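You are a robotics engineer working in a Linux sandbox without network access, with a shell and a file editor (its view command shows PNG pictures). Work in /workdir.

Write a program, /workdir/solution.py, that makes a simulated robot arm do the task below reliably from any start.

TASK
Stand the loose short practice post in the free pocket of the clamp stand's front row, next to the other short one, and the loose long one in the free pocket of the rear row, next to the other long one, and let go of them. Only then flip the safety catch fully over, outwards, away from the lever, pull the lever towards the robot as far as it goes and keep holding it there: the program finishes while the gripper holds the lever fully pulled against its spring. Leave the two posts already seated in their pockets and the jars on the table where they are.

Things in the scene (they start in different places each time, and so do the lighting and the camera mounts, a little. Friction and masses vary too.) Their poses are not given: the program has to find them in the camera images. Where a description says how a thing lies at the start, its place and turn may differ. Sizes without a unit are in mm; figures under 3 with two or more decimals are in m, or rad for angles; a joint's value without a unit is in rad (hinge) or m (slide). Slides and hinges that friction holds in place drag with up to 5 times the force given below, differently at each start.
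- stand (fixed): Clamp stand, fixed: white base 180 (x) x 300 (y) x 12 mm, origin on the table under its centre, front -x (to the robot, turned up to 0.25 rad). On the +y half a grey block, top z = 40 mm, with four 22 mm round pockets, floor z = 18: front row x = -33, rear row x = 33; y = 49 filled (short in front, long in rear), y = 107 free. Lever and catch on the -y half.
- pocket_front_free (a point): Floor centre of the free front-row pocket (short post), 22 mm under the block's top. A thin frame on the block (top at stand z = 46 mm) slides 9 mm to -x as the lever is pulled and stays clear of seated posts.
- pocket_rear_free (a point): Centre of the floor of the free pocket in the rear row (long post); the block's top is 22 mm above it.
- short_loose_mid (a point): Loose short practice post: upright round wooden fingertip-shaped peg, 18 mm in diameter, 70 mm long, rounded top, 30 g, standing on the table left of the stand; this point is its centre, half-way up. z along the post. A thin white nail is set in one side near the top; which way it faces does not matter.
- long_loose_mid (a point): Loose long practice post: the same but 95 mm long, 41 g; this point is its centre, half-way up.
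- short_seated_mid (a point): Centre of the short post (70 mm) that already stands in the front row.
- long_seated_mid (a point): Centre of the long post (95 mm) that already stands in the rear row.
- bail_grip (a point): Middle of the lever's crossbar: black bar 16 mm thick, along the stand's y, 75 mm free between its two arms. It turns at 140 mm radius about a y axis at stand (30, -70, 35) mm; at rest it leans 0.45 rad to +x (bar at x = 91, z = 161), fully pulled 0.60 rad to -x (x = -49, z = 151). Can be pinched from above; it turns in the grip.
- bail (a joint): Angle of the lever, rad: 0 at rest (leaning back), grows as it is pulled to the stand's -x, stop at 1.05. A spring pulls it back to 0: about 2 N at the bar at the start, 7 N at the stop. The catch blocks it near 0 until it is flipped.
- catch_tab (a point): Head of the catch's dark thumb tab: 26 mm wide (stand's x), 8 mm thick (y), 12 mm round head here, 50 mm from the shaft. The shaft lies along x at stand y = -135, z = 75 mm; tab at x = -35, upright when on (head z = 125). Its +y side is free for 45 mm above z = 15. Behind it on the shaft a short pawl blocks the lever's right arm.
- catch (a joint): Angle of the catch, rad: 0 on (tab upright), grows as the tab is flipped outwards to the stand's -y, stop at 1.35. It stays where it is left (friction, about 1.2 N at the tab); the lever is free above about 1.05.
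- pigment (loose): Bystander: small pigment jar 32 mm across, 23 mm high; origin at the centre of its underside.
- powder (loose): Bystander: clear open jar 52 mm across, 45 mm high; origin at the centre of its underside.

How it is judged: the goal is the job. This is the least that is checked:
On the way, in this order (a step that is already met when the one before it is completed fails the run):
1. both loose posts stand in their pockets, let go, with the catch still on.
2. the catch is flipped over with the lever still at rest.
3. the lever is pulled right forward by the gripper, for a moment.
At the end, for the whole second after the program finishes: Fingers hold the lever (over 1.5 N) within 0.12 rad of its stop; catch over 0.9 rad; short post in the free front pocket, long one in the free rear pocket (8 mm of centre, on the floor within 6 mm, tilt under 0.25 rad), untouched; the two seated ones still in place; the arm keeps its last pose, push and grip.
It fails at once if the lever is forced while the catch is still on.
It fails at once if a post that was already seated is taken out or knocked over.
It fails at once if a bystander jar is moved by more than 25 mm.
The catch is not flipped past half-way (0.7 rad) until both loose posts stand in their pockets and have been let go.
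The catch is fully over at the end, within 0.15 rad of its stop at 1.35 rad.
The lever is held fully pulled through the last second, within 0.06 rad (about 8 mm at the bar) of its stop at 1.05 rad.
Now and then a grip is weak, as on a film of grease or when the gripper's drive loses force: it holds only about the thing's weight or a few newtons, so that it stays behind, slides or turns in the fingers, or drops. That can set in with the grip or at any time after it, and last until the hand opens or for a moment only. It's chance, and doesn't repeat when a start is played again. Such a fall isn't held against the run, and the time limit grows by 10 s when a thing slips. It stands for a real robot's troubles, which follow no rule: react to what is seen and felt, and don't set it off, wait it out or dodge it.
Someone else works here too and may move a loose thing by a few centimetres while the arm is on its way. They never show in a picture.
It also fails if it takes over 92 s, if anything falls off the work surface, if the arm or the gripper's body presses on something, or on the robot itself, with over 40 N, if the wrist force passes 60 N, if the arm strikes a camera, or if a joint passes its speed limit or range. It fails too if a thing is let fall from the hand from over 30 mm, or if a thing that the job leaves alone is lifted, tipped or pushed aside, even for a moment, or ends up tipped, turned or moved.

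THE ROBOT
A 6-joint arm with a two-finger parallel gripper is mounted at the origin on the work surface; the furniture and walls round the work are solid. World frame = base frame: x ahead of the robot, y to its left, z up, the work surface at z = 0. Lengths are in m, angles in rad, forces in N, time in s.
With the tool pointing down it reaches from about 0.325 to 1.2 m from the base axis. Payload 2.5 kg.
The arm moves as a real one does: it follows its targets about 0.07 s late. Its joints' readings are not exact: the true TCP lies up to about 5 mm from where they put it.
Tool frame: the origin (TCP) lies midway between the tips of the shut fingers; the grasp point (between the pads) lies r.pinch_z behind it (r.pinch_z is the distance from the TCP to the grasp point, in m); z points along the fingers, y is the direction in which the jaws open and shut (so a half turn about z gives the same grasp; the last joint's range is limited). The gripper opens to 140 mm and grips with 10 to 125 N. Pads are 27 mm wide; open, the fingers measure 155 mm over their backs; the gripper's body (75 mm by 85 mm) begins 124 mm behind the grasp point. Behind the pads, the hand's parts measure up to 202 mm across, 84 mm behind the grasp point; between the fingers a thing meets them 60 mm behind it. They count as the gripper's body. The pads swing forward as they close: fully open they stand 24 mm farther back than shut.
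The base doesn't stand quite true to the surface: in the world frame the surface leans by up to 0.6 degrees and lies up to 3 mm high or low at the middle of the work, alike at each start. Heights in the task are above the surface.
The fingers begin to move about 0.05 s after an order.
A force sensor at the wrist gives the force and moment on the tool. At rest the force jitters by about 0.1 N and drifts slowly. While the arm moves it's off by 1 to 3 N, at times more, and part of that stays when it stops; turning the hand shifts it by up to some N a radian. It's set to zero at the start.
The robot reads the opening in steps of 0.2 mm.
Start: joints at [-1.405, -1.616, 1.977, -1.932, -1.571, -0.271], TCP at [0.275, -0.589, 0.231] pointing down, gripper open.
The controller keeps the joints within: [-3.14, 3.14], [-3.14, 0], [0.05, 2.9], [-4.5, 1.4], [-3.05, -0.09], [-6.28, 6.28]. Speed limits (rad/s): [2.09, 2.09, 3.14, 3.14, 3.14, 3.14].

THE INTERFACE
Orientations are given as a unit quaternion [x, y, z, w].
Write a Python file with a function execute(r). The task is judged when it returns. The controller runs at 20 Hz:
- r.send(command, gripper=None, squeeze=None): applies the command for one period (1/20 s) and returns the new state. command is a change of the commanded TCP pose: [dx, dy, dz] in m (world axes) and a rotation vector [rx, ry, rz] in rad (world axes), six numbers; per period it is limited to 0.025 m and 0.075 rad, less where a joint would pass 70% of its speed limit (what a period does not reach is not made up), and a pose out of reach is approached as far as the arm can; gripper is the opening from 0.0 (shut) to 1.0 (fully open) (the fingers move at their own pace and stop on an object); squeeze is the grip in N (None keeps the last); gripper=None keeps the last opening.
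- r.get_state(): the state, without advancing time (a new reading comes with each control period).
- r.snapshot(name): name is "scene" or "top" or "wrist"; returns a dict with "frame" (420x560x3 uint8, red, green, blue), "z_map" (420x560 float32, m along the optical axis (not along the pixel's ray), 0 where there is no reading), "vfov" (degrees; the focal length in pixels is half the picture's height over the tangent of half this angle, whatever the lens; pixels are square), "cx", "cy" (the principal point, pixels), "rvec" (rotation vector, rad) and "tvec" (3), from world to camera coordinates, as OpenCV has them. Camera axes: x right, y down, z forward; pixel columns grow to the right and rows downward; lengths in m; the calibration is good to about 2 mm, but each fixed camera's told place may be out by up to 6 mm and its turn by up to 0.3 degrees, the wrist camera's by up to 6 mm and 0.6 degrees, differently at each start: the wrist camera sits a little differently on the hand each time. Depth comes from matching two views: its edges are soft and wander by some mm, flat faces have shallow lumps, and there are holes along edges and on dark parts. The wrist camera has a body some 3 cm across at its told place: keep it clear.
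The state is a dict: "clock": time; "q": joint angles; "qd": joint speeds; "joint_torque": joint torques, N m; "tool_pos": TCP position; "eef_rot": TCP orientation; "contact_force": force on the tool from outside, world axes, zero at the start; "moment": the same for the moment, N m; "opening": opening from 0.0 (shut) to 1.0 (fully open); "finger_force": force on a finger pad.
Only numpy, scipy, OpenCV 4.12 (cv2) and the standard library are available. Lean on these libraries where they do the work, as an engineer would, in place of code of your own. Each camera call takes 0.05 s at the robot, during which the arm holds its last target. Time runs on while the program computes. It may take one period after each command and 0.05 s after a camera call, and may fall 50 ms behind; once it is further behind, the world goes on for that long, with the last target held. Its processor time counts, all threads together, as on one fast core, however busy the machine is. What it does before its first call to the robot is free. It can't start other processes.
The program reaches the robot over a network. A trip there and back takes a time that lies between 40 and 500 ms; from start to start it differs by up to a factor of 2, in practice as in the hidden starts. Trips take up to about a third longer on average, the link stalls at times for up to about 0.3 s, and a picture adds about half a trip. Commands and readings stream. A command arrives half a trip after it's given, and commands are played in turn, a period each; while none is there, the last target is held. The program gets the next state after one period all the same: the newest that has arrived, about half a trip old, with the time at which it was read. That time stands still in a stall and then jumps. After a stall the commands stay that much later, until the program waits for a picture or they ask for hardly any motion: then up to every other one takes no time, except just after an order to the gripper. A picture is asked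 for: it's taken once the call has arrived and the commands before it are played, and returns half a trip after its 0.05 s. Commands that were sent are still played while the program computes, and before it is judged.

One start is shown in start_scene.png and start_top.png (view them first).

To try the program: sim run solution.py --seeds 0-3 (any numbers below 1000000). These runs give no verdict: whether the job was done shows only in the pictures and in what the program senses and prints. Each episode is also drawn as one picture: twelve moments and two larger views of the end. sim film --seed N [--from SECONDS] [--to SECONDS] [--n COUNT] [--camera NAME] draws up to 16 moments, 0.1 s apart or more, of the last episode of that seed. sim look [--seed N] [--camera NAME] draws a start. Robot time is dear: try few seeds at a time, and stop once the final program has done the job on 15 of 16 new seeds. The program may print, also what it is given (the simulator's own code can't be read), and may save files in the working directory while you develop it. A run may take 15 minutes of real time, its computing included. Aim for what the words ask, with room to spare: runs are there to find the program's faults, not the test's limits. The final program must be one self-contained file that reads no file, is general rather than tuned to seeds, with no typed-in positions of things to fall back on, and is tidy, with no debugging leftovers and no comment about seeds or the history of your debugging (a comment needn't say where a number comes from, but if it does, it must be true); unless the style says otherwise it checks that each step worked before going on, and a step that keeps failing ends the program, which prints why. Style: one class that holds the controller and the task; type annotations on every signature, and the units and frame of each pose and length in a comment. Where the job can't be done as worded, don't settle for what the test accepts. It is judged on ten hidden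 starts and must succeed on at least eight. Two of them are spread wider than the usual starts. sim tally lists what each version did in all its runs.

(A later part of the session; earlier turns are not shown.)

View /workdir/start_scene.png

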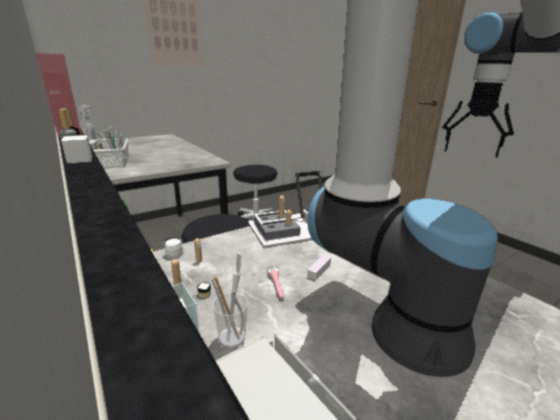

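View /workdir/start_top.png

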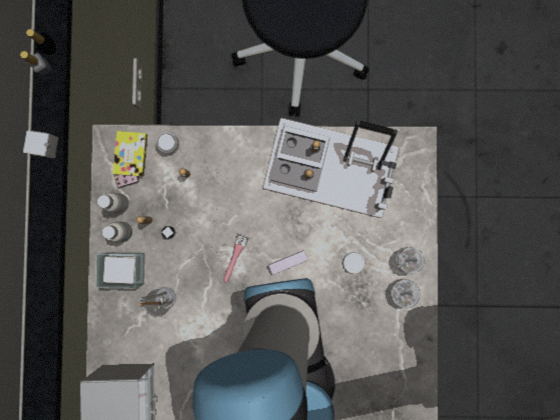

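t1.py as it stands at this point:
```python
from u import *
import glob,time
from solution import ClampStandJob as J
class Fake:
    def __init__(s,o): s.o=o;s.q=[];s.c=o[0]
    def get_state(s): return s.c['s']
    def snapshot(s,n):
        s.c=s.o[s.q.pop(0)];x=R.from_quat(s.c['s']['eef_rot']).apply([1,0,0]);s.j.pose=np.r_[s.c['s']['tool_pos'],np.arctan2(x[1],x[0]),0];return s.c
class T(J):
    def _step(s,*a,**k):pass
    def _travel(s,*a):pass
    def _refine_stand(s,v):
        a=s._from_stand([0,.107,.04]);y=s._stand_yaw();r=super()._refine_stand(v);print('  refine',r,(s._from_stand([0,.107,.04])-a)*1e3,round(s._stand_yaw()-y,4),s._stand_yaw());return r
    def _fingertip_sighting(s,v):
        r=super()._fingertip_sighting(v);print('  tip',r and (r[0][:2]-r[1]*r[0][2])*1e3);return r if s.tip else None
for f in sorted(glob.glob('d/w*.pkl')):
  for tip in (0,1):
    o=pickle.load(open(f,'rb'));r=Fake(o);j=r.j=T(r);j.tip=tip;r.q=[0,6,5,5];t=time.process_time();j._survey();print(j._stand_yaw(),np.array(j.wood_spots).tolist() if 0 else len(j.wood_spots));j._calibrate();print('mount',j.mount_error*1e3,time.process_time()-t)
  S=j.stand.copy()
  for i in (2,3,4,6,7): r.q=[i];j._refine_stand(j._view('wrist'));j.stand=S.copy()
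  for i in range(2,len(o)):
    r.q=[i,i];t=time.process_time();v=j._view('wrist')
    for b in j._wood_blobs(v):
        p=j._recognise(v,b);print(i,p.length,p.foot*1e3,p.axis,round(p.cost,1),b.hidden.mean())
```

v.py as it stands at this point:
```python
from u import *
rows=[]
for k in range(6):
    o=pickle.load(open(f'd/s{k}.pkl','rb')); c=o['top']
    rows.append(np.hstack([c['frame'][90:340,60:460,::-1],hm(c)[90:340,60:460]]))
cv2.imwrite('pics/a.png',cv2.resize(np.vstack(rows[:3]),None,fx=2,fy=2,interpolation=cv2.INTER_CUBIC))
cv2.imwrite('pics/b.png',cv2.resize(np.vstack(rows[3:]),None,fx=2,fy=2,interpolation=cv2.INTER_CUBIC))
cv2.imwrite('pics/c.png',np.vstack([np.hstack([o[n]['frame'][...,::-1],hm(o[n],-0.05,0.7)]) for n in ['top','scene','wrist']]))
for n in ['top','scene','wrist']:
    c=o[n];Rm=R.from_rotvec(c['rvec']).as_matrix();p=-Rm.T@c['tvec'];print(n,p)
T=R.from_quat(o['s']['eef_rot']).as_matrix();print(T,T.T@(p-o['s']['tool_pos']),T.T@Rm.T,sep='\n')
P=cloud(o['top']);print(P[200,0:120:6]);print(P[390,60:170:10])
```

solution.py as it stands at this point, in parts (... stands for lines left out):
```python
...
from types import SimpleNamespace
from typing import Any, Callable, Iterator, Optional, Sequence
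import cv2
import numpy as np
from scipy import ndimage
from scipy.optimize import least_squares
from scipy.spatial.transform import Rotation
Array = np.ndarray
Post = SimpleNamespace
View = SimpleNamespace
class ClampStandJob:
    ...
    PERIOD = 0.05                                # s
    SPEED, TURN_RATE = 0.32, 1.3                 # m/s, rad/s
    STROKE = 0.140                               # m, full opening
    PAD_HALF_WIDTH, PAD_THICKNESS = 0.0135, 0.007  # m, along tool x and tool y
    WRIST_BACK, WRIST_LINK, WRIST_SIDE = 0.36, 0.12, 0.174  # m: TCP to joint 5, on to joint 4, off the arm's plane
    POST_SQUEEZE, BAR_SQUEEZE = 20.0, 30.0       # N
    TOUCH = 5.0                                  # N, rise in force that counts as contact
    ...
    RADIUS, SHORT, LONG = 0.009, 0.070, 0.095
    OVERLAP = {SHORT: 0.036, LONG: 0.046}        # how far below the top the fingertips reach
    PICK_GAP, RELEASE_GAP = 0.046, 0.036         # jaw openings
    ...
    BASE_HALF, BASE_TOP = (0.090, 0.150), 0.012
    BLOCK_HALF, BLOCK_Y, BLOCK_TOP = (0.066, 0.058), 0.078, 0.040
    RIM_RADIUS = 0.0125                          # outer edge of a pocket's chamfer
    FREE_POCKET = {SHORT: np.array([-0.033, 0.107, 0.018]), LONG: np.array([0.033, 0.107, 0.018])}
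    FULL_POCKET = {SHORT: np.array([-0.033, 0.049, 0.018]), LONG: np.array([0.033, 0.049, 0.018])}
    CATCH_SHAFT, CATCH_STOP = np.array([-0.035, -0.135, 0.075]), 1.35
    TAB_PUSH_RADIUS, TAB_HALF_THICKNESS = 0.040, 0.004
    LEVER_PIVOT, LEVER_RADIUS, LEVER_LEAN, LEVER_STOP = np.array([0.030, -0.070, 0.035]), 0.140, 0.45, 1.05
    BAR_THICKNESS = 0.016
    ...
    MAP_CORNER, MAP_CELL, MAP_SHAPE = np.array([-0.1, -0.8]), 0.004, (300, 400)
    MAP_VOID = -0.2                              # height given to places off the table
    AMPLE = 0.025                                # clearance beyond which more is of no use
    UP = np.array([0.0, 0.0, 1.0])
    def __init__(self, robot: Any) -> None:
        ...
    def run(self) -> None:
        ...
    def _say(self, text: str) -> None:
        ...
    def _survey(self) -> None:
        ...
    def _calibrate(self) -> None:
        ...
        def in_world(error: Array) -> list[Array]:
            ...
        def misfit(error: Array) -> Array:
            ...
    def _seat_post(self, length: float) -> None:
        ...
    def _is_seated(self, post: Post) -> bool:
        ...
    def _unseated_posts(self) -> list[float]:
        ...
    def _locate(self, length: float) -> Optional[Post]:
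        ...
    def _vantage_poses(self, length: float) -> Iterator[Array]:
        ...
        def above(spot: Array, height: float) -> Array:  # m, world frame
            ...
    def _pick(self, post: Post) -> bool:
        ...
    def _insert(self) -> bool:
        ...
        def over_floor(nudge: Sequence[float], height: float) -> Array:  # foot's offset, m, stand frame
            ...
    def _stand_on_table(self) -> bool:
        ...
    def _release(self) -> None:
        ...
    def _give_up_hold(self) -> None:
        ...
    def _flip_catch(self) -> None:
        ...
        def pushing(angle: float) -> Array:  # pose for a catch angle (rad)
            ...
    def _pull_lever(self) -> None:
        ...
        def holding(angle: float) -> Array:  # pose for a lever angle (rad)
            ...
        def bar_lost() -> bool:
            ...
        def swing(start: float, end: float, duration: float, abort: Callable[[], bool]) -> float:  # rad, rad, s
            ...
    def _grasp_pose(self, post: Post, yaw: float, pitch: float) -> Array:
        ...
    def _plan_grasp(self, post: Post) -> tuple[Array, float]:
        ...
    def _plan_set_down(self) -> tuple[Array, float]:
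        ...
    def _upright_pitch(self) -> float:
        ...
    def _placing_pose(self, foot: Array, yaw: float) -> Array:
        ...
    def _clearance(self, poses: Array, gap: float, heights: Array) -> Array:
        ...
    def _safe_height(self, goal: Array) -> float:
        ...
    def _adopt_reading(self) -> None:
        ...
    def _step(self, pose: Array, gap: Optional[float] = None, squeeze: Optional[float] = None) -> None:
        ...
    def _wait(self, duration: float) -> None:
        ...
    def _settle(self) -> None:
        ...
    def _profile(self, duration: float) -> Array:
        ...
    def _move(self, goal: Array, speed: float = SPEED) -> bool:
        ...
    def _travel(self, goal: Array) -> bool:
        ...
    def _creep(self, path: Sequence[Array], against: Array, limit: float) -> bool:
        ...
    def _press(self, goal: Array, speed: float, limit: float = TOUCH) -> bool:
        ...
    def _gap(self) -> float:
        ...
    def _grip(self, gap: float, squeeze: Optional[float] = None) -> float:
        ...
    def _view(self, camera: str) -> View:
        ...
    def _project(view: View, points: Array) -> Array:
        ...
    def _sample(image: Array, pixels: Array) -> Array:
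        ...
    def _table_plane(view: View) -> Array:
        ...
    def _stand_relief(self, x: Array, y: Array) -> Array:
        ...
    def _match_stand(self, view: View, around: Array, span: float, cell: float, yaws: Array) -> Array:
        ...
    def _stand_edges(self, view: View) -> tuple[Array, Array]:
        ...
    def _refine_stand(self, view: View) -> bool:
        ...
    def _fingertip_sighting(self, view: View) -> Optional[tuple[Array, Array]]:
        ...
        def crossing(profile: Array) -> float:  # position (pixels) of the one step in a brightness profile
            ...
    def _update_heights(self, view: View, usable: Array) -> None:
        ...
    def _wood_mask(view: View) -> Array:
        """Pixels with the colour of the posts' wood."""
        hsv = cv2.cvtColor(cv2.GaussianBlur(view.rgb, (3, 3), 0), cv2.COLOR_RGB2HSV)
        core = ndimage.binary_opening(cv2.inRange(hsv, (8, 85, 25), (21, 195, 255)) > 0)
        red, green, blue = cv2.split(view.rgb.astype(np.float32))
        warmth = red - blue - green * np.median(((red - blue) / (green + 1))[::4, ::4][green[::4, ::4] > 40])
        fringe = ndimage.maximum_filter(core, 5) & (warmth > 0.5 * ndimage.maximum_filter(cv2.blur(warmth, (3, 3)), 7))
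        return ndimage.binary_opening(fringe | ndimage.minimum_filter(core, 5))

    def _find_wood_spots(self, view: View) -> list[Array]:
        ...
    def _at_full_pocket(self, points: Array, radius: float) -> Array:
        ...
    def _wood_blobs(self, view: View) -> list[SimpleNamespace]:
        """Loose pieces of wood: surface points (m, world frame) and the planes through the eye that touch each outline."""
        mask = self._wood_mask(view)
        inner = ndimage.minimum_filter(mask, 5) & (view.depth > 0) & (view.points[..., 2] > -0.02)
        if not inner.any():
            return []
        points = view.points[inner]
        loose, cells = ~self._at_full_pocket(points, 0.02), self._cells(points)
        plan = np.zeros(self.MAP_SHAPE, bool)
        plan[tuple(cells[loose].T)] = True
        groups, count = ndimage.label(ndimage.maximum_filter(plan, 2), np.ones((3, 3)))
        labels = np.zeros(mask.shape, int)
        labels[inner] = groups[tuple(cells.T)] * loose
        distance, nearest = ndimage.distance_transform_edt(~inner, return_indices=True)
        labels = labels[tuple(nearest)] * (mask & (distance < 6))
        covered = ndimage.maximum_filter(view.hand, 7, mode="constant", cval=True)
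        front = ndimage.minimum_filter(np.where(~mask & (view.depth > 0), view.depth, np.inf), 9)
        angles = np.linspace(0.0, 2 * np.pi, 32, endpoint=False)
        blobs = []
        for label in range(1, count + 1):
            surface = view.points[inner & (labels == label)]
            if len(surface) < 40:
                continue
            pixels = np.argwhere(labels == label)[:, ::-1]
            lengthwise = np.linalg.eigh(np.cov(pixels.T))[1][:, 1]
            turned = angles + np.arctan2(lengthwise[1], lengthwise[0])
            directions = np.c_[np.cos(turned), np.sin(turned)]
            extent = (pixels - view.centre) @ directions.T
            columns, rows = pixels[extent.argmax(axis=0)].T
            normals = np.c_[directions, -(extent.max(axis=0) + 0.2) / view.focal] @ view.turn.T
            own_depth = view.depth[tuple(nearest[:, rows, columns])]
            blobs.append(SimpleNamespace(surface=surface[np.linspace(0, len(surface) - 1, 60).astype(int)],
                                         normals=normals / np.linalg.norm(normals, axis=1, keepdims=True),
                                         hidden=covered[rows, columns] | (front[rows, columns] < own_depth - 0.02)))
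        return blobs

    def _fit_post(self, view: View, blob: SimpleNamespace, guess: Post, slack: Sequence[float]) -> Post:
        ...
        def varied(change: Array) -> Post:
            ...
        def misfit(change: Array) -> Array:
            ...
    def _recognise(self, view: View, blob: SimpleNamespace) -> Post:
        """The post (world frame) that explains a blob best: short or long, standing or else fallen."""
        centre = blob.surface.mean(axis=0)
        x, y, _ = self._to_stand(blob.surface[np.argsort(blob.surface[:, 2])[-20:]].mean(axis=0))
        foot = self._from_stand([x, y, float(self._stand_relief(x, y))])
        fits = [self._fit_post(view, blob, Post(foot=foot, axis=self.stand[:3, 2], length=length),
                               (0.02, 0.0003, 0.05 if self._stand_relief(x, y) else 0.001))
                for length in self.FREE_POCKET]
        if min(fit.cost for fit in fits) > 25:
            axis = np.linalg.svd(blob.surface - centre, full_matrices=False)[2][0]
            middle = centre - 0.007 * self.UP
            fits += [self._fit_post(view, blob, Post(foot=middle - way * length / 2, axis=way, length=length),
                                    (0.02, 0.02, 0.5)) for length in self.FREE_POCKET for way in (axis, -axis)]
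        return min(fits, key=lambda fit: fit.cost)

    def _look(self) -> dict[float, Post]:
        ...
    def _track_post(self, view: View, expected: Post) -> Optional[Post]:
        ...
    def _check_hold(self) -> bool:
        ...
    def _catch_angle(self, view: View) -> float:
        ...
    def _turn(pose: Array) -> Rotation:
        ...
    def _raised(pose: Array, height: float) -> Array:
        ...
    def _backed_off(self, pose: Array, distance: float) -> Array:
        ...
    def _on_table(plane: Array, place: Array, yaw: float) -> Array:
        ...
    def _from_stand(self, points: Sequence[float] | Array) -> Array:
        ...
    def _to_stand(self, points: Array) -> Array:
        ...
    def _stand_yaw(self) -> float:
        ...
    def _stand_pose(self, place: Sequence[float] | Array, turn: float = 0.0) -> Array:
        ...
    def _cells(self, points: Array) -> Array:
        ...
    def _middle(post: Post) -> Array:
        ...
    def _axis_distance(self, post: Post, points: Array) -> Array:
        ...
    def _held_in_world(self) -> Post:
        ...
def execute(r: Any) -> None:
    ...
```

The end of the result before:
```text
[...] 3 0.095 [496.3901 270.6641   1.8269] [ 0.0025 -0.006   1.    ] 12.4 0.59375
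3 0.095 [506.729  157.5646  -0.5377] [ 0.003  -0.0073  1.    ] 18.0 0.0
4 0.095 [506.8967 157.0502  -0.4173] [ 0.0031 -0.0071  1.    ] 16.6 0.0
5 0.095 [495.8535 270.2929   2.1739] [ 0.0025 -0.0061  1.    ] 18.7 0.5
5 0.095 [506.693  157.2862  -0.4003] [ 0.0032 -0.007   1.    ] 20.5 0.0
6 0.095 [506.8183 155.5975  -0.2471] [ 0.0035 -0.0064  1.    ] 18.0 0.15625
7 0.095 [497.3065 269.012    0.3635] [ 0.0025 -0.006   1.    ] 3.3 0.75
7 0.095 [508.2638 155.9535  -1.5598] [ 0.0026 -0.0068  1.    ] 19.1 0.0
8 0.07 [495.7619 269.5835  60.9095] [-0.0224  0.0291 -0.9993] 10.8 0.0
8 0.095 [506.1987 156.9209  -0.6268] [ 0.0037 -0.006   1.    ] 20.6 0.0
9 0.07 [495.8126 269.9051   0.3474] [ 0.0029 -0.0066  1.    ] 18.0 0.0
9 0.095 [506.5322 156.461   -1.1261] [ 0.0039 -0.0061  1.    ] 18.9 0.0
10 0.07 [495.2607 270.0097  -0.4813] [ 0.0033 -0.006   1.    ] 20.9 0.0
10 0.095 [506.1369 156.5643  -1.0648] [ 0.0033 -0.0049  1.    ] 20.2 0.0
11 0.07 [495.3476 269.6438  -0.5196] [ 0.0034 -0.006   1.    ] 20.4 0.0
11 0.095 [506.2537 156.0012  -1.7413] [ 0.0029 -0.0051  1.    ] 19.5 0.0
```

```bash
cd /workdir; cat > t2.py <<'E'
exec(open('t1.py').read().split("for f in sorted")[0])
from types import SimpleNamespace as N
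def draw(j,v,p,sz=60):
    a=np.linalg.svd(p.axis[None])[2][1:];t=np.linspace(0,6.3,40);ring=np.c_[np.cos(t),np.sin(t)]@a*.009
    P=np.vstack([p.foot+ring]+[p.foot+p.axis*(p.length-.009+.009*np.sin(e))+ring*np.cos(e) for e in np.linspace(0,1.57,8)])
    uv=j._project(v,P);c=((uv.min(0)+uv.max(0))/2).round();k=400/(2*sz)
    M=np.array([[k,0,-k*(c[0]-sz)],[0,k,-k*(c[1]-sz)]]);im=cv2.warpAffine(((v.rgb[...,::-1]/255)**.7*255).astype('u1'),M,(400,400),flags=cv2.INTER_CUBIC)
    m=cv2.warpAffine(j._wood_mask(v).astype('u1'),M,(400,400),flags=cv2.INTER_NEAREST)
    cv2.drawContours(im,cv2.findContours(m,1,1)[0],-1,(255,0,0),1)
    cv2.polylines(im,[cv2.convexHull(((uv-c+sz)*k).round().astype('i4'))],True,(0,255,0));return im
if __name__=='__main__':
  ims=[]
  for f in sorted(glob.glob('d/w*.pkl')):
    o=pickle.load(open(f,'rb'));r=Fake(o);j=r.j=T(r);j.tip=1;r.q=[0,6,5,5];j._survey();j._calibrate()
    for i in (9,11):
      r.q=[i];v=j._view('wrist');pl=j._table_plane(v)
      for b in j._wood_blobs(v):
        L=.095 if b.surface[:,2].max()>.075 else .07;c=b.surface.mean(0);c[2]=c[:2]@pl[:2]+pl[2]
        p=j._fit_post(v,b,N(foot=c,axis=j.stand[:3,2],length=L),(.02,1e-5,1e-5));ims.append(draw(j,v,p,45))
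        d=j._axis_distance(p,b.surface)-.009;h=(b.surface-p.foot)@p.axis;top=h>L-.015
        print(L,round(p.cost,1),p.foot[2]-c[2],'maxh',h.max(),'top',d[top].mean()*1e3,d[top].std()*1e3,'side',d[~top].mean()*1e3,d[~top].std()*1e3)
  ims=(ims+[ims[0]*0]*12)[:12];cv2.imwrite('pics/a.png',np.vstack([np.hstack(ims[i:i+4]) for i in(0,4,8)]))
E
python3 t2.py | grep -v '^  '
```

View /workdir/pics/a.png

```text
0.095 34.3 2.503643606677555e-07 maxh 0.08458763090505522 top 13.218649162413723 0.0 side 0.4665605111810719 1.2415275597764743
0.095 24.4 -2.5854796786698754e-07 maxh 0.09549296310067162 top -0.12464432166379831 0.6296610808470536 side -0.11533369248103212 0.5600616854215615
0.07 32.4 -4.995502281847884e-07 maxh 0.07037810370565213 top -0.6361869364328793 0.8064005329990604 side -0.40129920726787044 0.32619626000106644
0.095 21.8 -3.6846875766435166e-07 maxh 0.09576039259700968 top -0.3395213048502076 0.7289204817825761 side -0.0229006763534759 0.4179082490168533
0.07 12.0 9.48367654457407e-08 maxh 0.07363932554664039 top 0.3287617831203212 1.9201908947910942 side 0.15617241042652144 1.1197432194508052
0.095 19.8 -4.802412210925481e-07 maxh 0.09571034153610648 top -0.5341903936243335 0.6579366358392407 side -0.29071623439148675 0.551502511904388
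0.07 21.2 -5.007171224953502e-07 maxh 0.07008708023854694 top -0.3966034704372518 0.4852892183399612 side -0.5068949039370115 0.38777500368189227
0.095 24.4 -3.976588614320632e-07 maxh 0.09519442135584409 top -0.4611514522769676 0.939260912786773 side -0.2598654666587678 0.7028045926971772
0.07 17.7 3.4990194355865104e-08 maxh 0.07067952439689884 top 0.29299667411446106 0.8440655035037636 side 0.1437617998043451 0.6850647322160643
0.095 18.1 -4.217527533826454e-07 maxh 0.09575669398539471 top -0.5336153412178107 0.8589096669474524 side -0.4692039175065494 0.5341260673617928
0.07 17.8 -2.8959753595007853e-07 maxh 0.07125193512736096 top -0.22049295639794222 0.7507766563812269 side -0.18051838732748068 0.34900203510637556
0.095 17.2 -4.836697901956528e-07 maxh 0.09556858779684341 top -0.49120335077771227 0.6905474406233146 side -0.27025996722564355 0.5320671311185625
```

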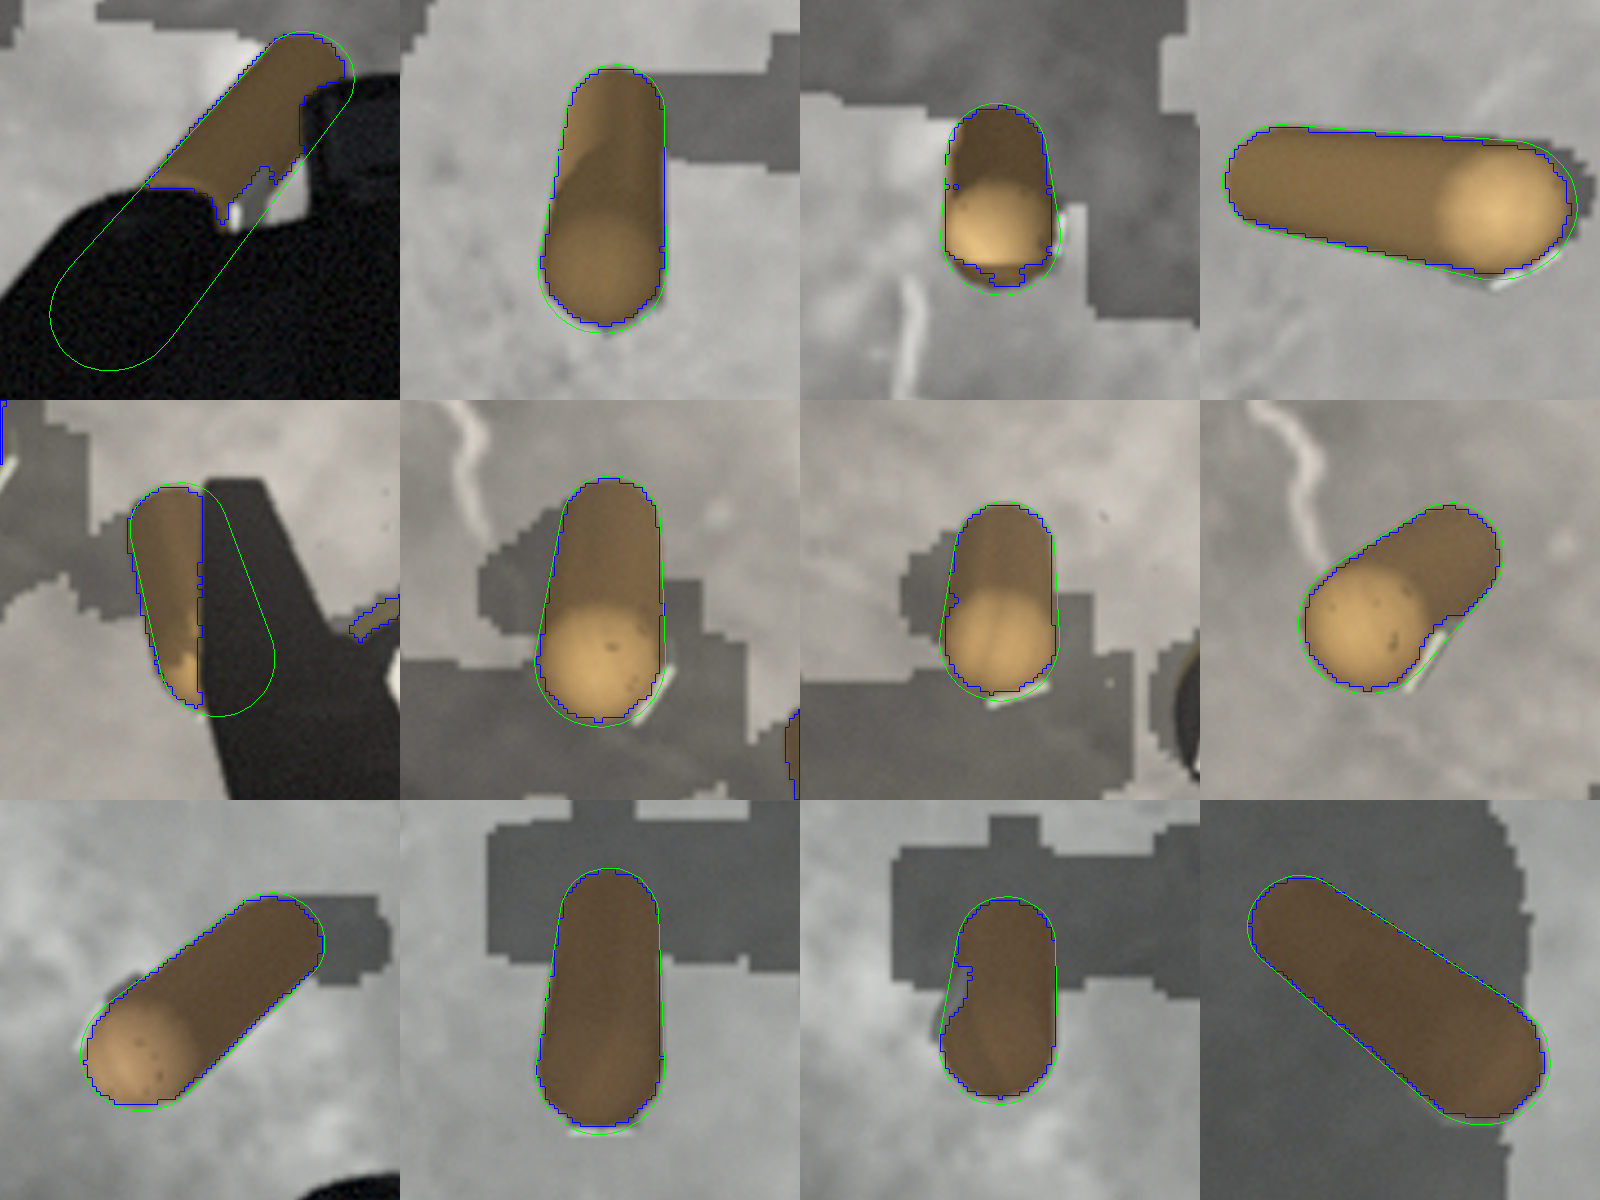

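```bash
cd /workdir; python3 - <<'E'
s=open('solution.py').read()
s=s.replace("extent.max(axis=0) + 0.2","extent.max(axis=0) + 0.7").replace("fringe | ndimage.minimum_filter(core, 5)","fringe | ndimage.minimum_filter(core, 3)")
s=s.replace("""        return min(fits, key=lambda fit: fit.cost)

    def _look""","""
        def unlikeliness(post: Post) -> float:  # a post neither stands on its head nor sinks into the table
            lowest = self._to_stand(post.foot)[2] + min(post.length * post.axis[2], 0.0)
            return post.cost + 100 * (post.axis[2] < -0.9) + 100 * (lowest < -0.005)

        return min(fits, key=unlikeliness)

    def _look""")
open('solution.py','w').write(s)
E
cat > devtail.py <<'E'

import pickle, traceback
np.set_printoptions(precision=2,suppress=True,linewidth=200)
class Dev(ClampStandJob):
    def __init__(s,r): s.log=[];super().__init__(r)
    def _view(s,c):
        v=super()._view(c);s.log.append((v,s.stand.copy(),s.held,s.state['clock']));return v
    def _calibrate(s):
        super()._calibrate();s._say(f'mount {s.mount_error*1e3} stand {s.stand[:3,3]*1e3} {s._stand_yaw():.3f}')
    def _fingertip_sighting(s,v):
        r=super()._fingertip_sighting(v);print('  tip',r and (r[0][:2]-r[1]*r[0][2])*1e3);return r
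    def _refine_stand(s,v):
        a=s.stand[:3,3].copy();y=s._stand_yaw();r=super()._refine_stand(v);s._say(f'  refine {r} {(s.stand[:3,3]-a)*1e3} {s._stand_yaw()-y:.3f}');return r
    def _look(s):
        r=super()._look();s._say(f'  look#{len(s.log)-1} '+' | '.join(f'{p.length} {s._to_stand(p.foot)*1e3} {p.axis} c{p.cost:.0f}' for p in r.values()));return r
    def _track_post(s,v,e):
        p=super()._track_post(v,e);T=s._turn(s.pose).inv();s._say(f'  track#{len(s.log)-1} gap {s._gap()*1e3:.1f} '+(f'{T.apply(p.foot-e.foot)*1e3} {T.apply(p.axis)} c{p.cost:.0f}' if p else 'None'));return p
    def _plan_grasp(s,p):
        r=super()._plan_grasp(p);s._say(f'  grasp {r}');return r
    def _plan_set_down(s):
        r=super()._plan_set_down();s._say(f'  setdown {r}');return r
    def _step(s,*a,**k):
        super()._step(*a,**k)
        if getattr(s,'F',None) is not None: s.F.append(s.state['contact_force'])
    def _creep(s,path,ag,lim):
        s.F=[s.state['contact_force']];r=super()._creep(path,ag,lim);f=np.array(s.F)@ag;s.F=None
        if r or np.ptp(f)>2: s._say(f'  creep {r} {len(f)-1}/{len(path)} left {np.linalg.norm(path[-1]-s.pose)*1e3:.1f} gap {s._gap()*1e3:.1f} {f[-30:].round(1)}')
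        return r
def execute(r):
    j=Dev(r)
    try: j.run()
    except Exception: print(traceback.format_exc())
    print('end',j.state['contact_force'],j.state['finger_force'],j._gap())
    n=f'/workdir/d/r{int(j.stand[0,3]*1e3)}_{int(j.stand[1,3]*1e3)}.pkl';print(n)
    for v,*_ in j.log: v.points=v.points.astype('f4')
    pickle.dump((j.log,j.heights),open(n,'wb'))
E
cat solution.py devtail.py > dev.py; time sim run dev.py --seeds 0-1
```

```text
seed 0: stopped at 45.46 s: the program stopped with an error, or used up its computing time (45.46 s, 0.68 s of it while the program computed)
  peaks (forces smoothed over 0.04 s; joint_speed as a share of its limit): {'wrist_N': 24.14, 'joint_speed': 0.45}
  printed:
    Traceback (most recent call last):
      File "/workdir/dev.py", line 967, in execute
        pickle.dump((j.log,j.heights),open(n,'wb'))
        ~~~~~~~~~~~^^^^^^^^^^^^^^^^^^^^^^^^^^^^^^^^
    OSError: [Errno 27] File too large
    [  3.1 s]   refine True [-0.41 -1.33 -0.01] 0.006
    [  5.2 s]   refine True [-0.68 -0.54 -0.  ] 0.008
      tip [-1.88 -4.9 ]
      tip [-1.87 -4.79]
    [  5.4 s]   refine True [ 0.03 -0.42  0.67] 0.000
    [  5.4 s] mount [-3.17 -4.12  0.59  2.72  6.01  3.05] stand [522.81 -78.46   0.74] -0.235
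    [  6.6 s]   look#4 0.095 [-69.83 224.44  -0.15] [ 0. -0.  1.] c8 | 0.07 [-106.63  332.23   -0.09] [ 0. -0.  1.] c8
    [  6.6 s]   grasp (array([ 0.5 ,  0.27,  0.04, -0.17,  0.  ]), 0.046)
    [  8.1 s]   look#5 0.07 [-106.52  331.86   -0.35] [ 0. -0.  1.] c7 | 0.095 [-69.74 223.97  -0.66] [ 0. -0.  1.] c7
    [  9.9 s]   track#6 gap 46.0 [-0.4   0.26  0.75] [ 0.01  0.   -1.  ] c6
    [ 11.0 s]   track#7 gap 16.8 [-0.23  0.18  0.5 ] [ 0.01  0.   -1.  ] c5
    [ 13.5 s]   track#8 gap 16.8 [-0.42  0.25  0.87] [ 0.01  0.   -1.  ] c5
    [ 14.3 s]   track#9 gap 16.8 [-0.44  0.11  1.01] [ 0.01  0.   -1.  ] c4
    [ 17.4 s]   look#10 0.095 [-69.21 224.85  -0.17] [ 0. -0.  1.] c8 | 0.07 [-32.51 107.04  17.76] [ 0.01 -0.01  1.  ] c4
    [ 17.4 s] short post seated
    [ 18.7 s]   look#11 0.095 [-69.58 224.53  -0.38] [ 0. -0.  1.] c9 | 0.07 [-33.6  105.27  17.84] [0.02 0.02 1.  ] c6
    [ 18.7 s]   grasp (array([ 0.51,  0.16,  0.05, -0.52,  0.  ]), 0.046)
    [ 20.1 s]   look#12 0.095 [-69.41 224.32  -0.51] [ 0. -0.  1.] c9 | 0.07 [-33.07 105.99  17.6 ] [0.01 0.01 1.  ] c8
    [ 21.4 s]   creep False 18/18 left 0.0 gap 46.0 [-0.4  0.1  1.5 -0.1 -0.6  0.1  0.6 -0.5  0.3 -0.   0.1  0.3  0.3  0.6  0.3 -0.2  0.4 -0.1  0.1]
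    [ 22.0 s]   track#13 gap 46.0 [-0.07  0.02  0.27] [ 0.01  0.   -1.  ] c4
    [ 23.1 s]   track#14 gap 17.0 [-0.25  0.12  0.8 ] [ 0.01  0.   -1.  ] c5
    [ 25.6 s]   track#15 gap 17.0 [-0.16  0.13  0.33] [ 0.01 -0.   -1.  ] c4
    [ 26.4 s]   track#16 gap 17.0 [-0.3   0.12  0.51] [ 0.01  0.   -1.  ] c9
    [ 30.1 s]   look#17 0.07 [-33.42 107.11  17.85] [ 0.02 -0.    1.  ] c5 | 0.095 [ 33.62 107.32  17.84] [ 0.01 -0.01  1.  ] c5
    [ 30.1 s] long post seated
    [ 31.2 s]   look#18 0.07 [-33.13 107.56  17.87] [ 0.02 -0.02  1.  ] c7 | 0.095 [ 33.91 106.5   17.98] [ 0. -0.  1.] c7
    [ 32.5 s]   refine True [2.01 0.74 0.58] 0.000
    [ 36.0 s]   creep True 23/33 left 4.0 gap -0.0 [ 1.5  1.6  1.6  1.6  1.5  1.8  1.5  1.7  2.1  2.   2.1  1.5  1.7  1.9  1.8  1.6  1.6  1.6  1.4  1.5  1.6  1.9  6.7 11.8]
    [ 37.3 s] catch seen at 1.35 rad
    [ 45.0 s]   creep True 39/41 left 1.7 gap 14.3 [11.4 12.1 11.7 11.6 11.7 11.6 11.8 11.6 11.6 11.6 11.7 12.  11.7 12.  11.8 11.8 11.  11.4 11.  11.6 11.6 11.8 11.5 11.6 11.8 13.6 15.  16.8 18.4 20.1]
    [ 45.4 s] lever held at its stop
    end [19.74  1.59 15.4 ] 35.271155834198 0.01428
    /workdir/d/r524_-77.pkl
seed 1: stopped at 50.09 s: the program stopped with an error, or used up its computing time (50.09 s, 0.64 s of it while the program computed)
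  peaks (forces smoothed over 0.04 s; joint_speed as a share of its limit): {'wrist_N': 22.36, 'joint_speed': 0.46}
  printed:
    Traceback (most recent call last):
      File "/workdir/dev.py", line 967, in execute
        pickle.dump((j.log,j.heights),open(n,'wb'))
        ~~~~~~~~~~~^^^^^^^^^^^^^^^^^^^^^^^^^^^^^^^^
    OSError: [Errno 27] File too large
    [  3.3 s]   refine True [ 0.19 -1.68 -0.01] 0.002
    [  5.3 s]   refine True [-1.   -1.64  0.  ] 0.004
      tip [ 3.67 -3.85]
      tip [ 3.83 -3.75]
    [  5.6 s]   refine True [0.2  0.04 0.08] 0.002
    [  5.6 s] mount [ 3.26 -3.06  0.91  2.91  1.44 -1.28] stand [515.81  -4.06   1.47] 0.228
    [  7.0 s]   look#4 0.07 [-75.22 287.56  -0.68] [ 0. -0.  1.] c13 | 0.095 [-26.2  318.04  -0.47] [ 0. -0.  1.] c9
    [  7.0 s]   grasp (array([0.38, 0.26, 0.04, 0.35, 0.  ]), 0.046)
    [  8.4 s]   look#5 0.095 [-25.79 317.81  -0.88] [ 0. -0.  1.] c10 | 0.07 [-74.86 287.46  -0.79] [ 0. -0.  1.] c9
    [ 10.2 s]   track#6 gap 46.0 [-0.5   0.19  0.98] [ 0.02  0.   -1.  ] c4
    [ 11.3 s]   track#7 gap 16.8 [-0.53  0.08  1.26] [ 0.02  0.   -1.  ] c3
    [ 14.1 s]   track#8 gap 16.8 [-0.57 -0.02  1.09] [ 0.02  0.   -1.  ] c3
    [ 14.8 s]   track#9 gap 16.8 [-0.66  0.03  1.21] [ 0.02  0.   -1.  ] c3
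    [ 17.9 s]   look#10 0.07 [-32.51 106.99  17.59] [ 0.01 -0.    1.  ] c6
    [ 17.9 s] short post seated
    [ 19.7 s]   look#11 0.095 [-26.23 318.28  -0.52] [ 0. -0.  1.] c13 | 0.07 [-33.71 107.57  17.62] [0.01 0.01 1.  ] c8
    [ 19.7 s]   grasp (array([0.42, 0.3 , 0.05, 1.57, 0.  ]), 0.046)
    [ 22.4 s]   look#12 0.095 [-25.94 318.13  -0.9 ] [ 0. -0.  1.] c11
    [ 23.7 s]   creep False 18/18 left 0.0 gap 46.0 [-0.2  0.   1.8  1.4  0.6 -0.4 -0.6  0.   0.1  0.2  0.5  0.4  0.2  0.3 -0.3  0.3  0.5  0.2 -0.2]
    [ 24.3 s]   track#13 gap 46.0 [-0.74  0.3   0.86] [ 0.01  0.   -1.  ] c4
    [ 25.4 s]   track#14 gap 17.0 [-0.67  0.27  0.89] [ 0.01  0.   -1.  ] c3
    [ 28.9 s]   track#15 gap 17.0 None
    [ 29.7 s]   track#16 gap 17.0 [-0.72  0.25  0.86] [ 0.  0. -1.] c8
    [ 32.8 s]   look#17 0.07 [-33.13 107.2   17.44] [ 0.02 -0.    1.  ] c8 | 0.095 [ 33.26 106.71  17.6 ] [ 0.01 -0.    1.  ] c8
    [ 32.8 s] long post seated
    [ 35.0 s]   look#18 0.095 [ 32.95 106.87  17.72] [ 0.01 -0.01  1.  ] c10 | 0.07 [-33.22 107.05  17.66] [ 0.02 -0.    1.  ] c6
    [ 37.5 s]   refine True [0.38 2.25 0.54] -0.004
    [ 41.1 s]   creep True 27/33 left 2.8 gap 0.0 [ 6.1  5.8  5.6  5.6  5.8  5.8  5.7  5.6  5.8  5.6  5.8  5.5  5.9  5.8  5.7  5.3  5.2  5.5  5.5  5.3  5.6  5.6  5.6  5.7  5.8  5.4  8.5 13.3]
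    [ 42.4 s] catch seen at 1.37 rad
    [ 49.7 s]   creep True 29/41 left 5.0 gap 14.3 [11.  10.2 10.5 10.9 10.8 10.4 10.5 10.6 10.5 10.4 10.3 10.4 10.8 10.9 10.9 10.6 10.4 10.4 10.2 10.3 10.8 10.8 10.8 10.4 10.3  9.8 11.7 14.3 16.  17.8]
    [ 50.1 s] lever held at its stop
    end [14.37  6.42 15.84] 34.47870522737503 0.01428
    /workdir/d/r516_-1.pkl
seed 0 drawn, picture: /workdir/pics/film_11_0.png
seed 1 drawn, picture: /workdir/pics/film_11_1.png
2 run

real	3m12.314s
user	0m0.065s
sys	0m0.034s
```

View /workdir/pics/film_11_0.png

```bash
cd /workdir; ls -la d; wc solution.py; rm d/r*.pkl
```

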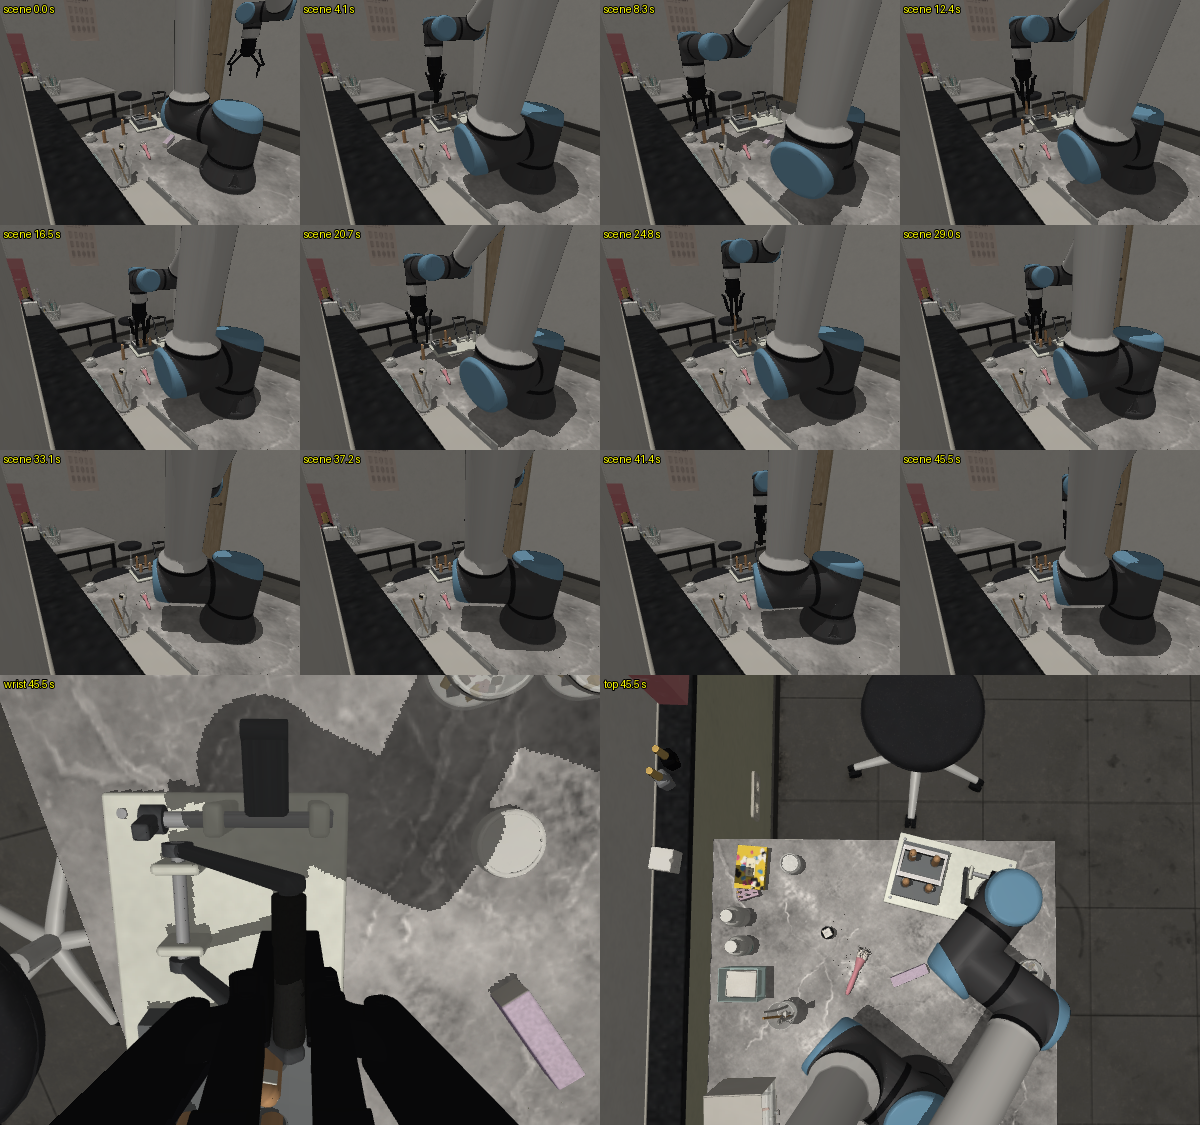

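```text
total 217960
drwxr-xr-x 2 agent agent     4096 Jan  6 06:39 .
drwxr-xr-x 4 agent agent     4096 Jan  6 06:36 ..
-rw-r--r-- 1 agent agent 67108864 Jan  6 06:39 r516_-1.pkl
-rw-r--r-- 1 agent agent 67108864 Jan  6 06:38 r524_-77.pkl
-rw-r--r-- 1 agent agent  4940784 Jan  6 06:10 s0.pkl
-rw-r--r-- 1 agent agent  4940784 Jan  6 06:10 s1.pkl
-rw-r--r-- 1 agent agent  4940784 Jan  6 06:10 s2.pkl
-rw-r--r-- 1 agent agent  4940784 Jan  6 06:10 s3.pkl
-rw-r--r-- 1 agent agent  4940784 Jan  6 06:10 s4.pkl
-rw-r--r-- 1 agent agent  4940784 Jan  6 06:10 s5.pkl
-rw-r--r-- 1 agent agent 19766309 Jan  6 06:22 w468_-63.pkl
-rw-r--r-- 1 agent agent 19766309 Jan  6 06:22 w516_4.pkl
-rw-r--r-- 1 agent agent 19766309 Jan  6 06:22 w532_-79.pkl
  931  5957 52946 solution.py
```

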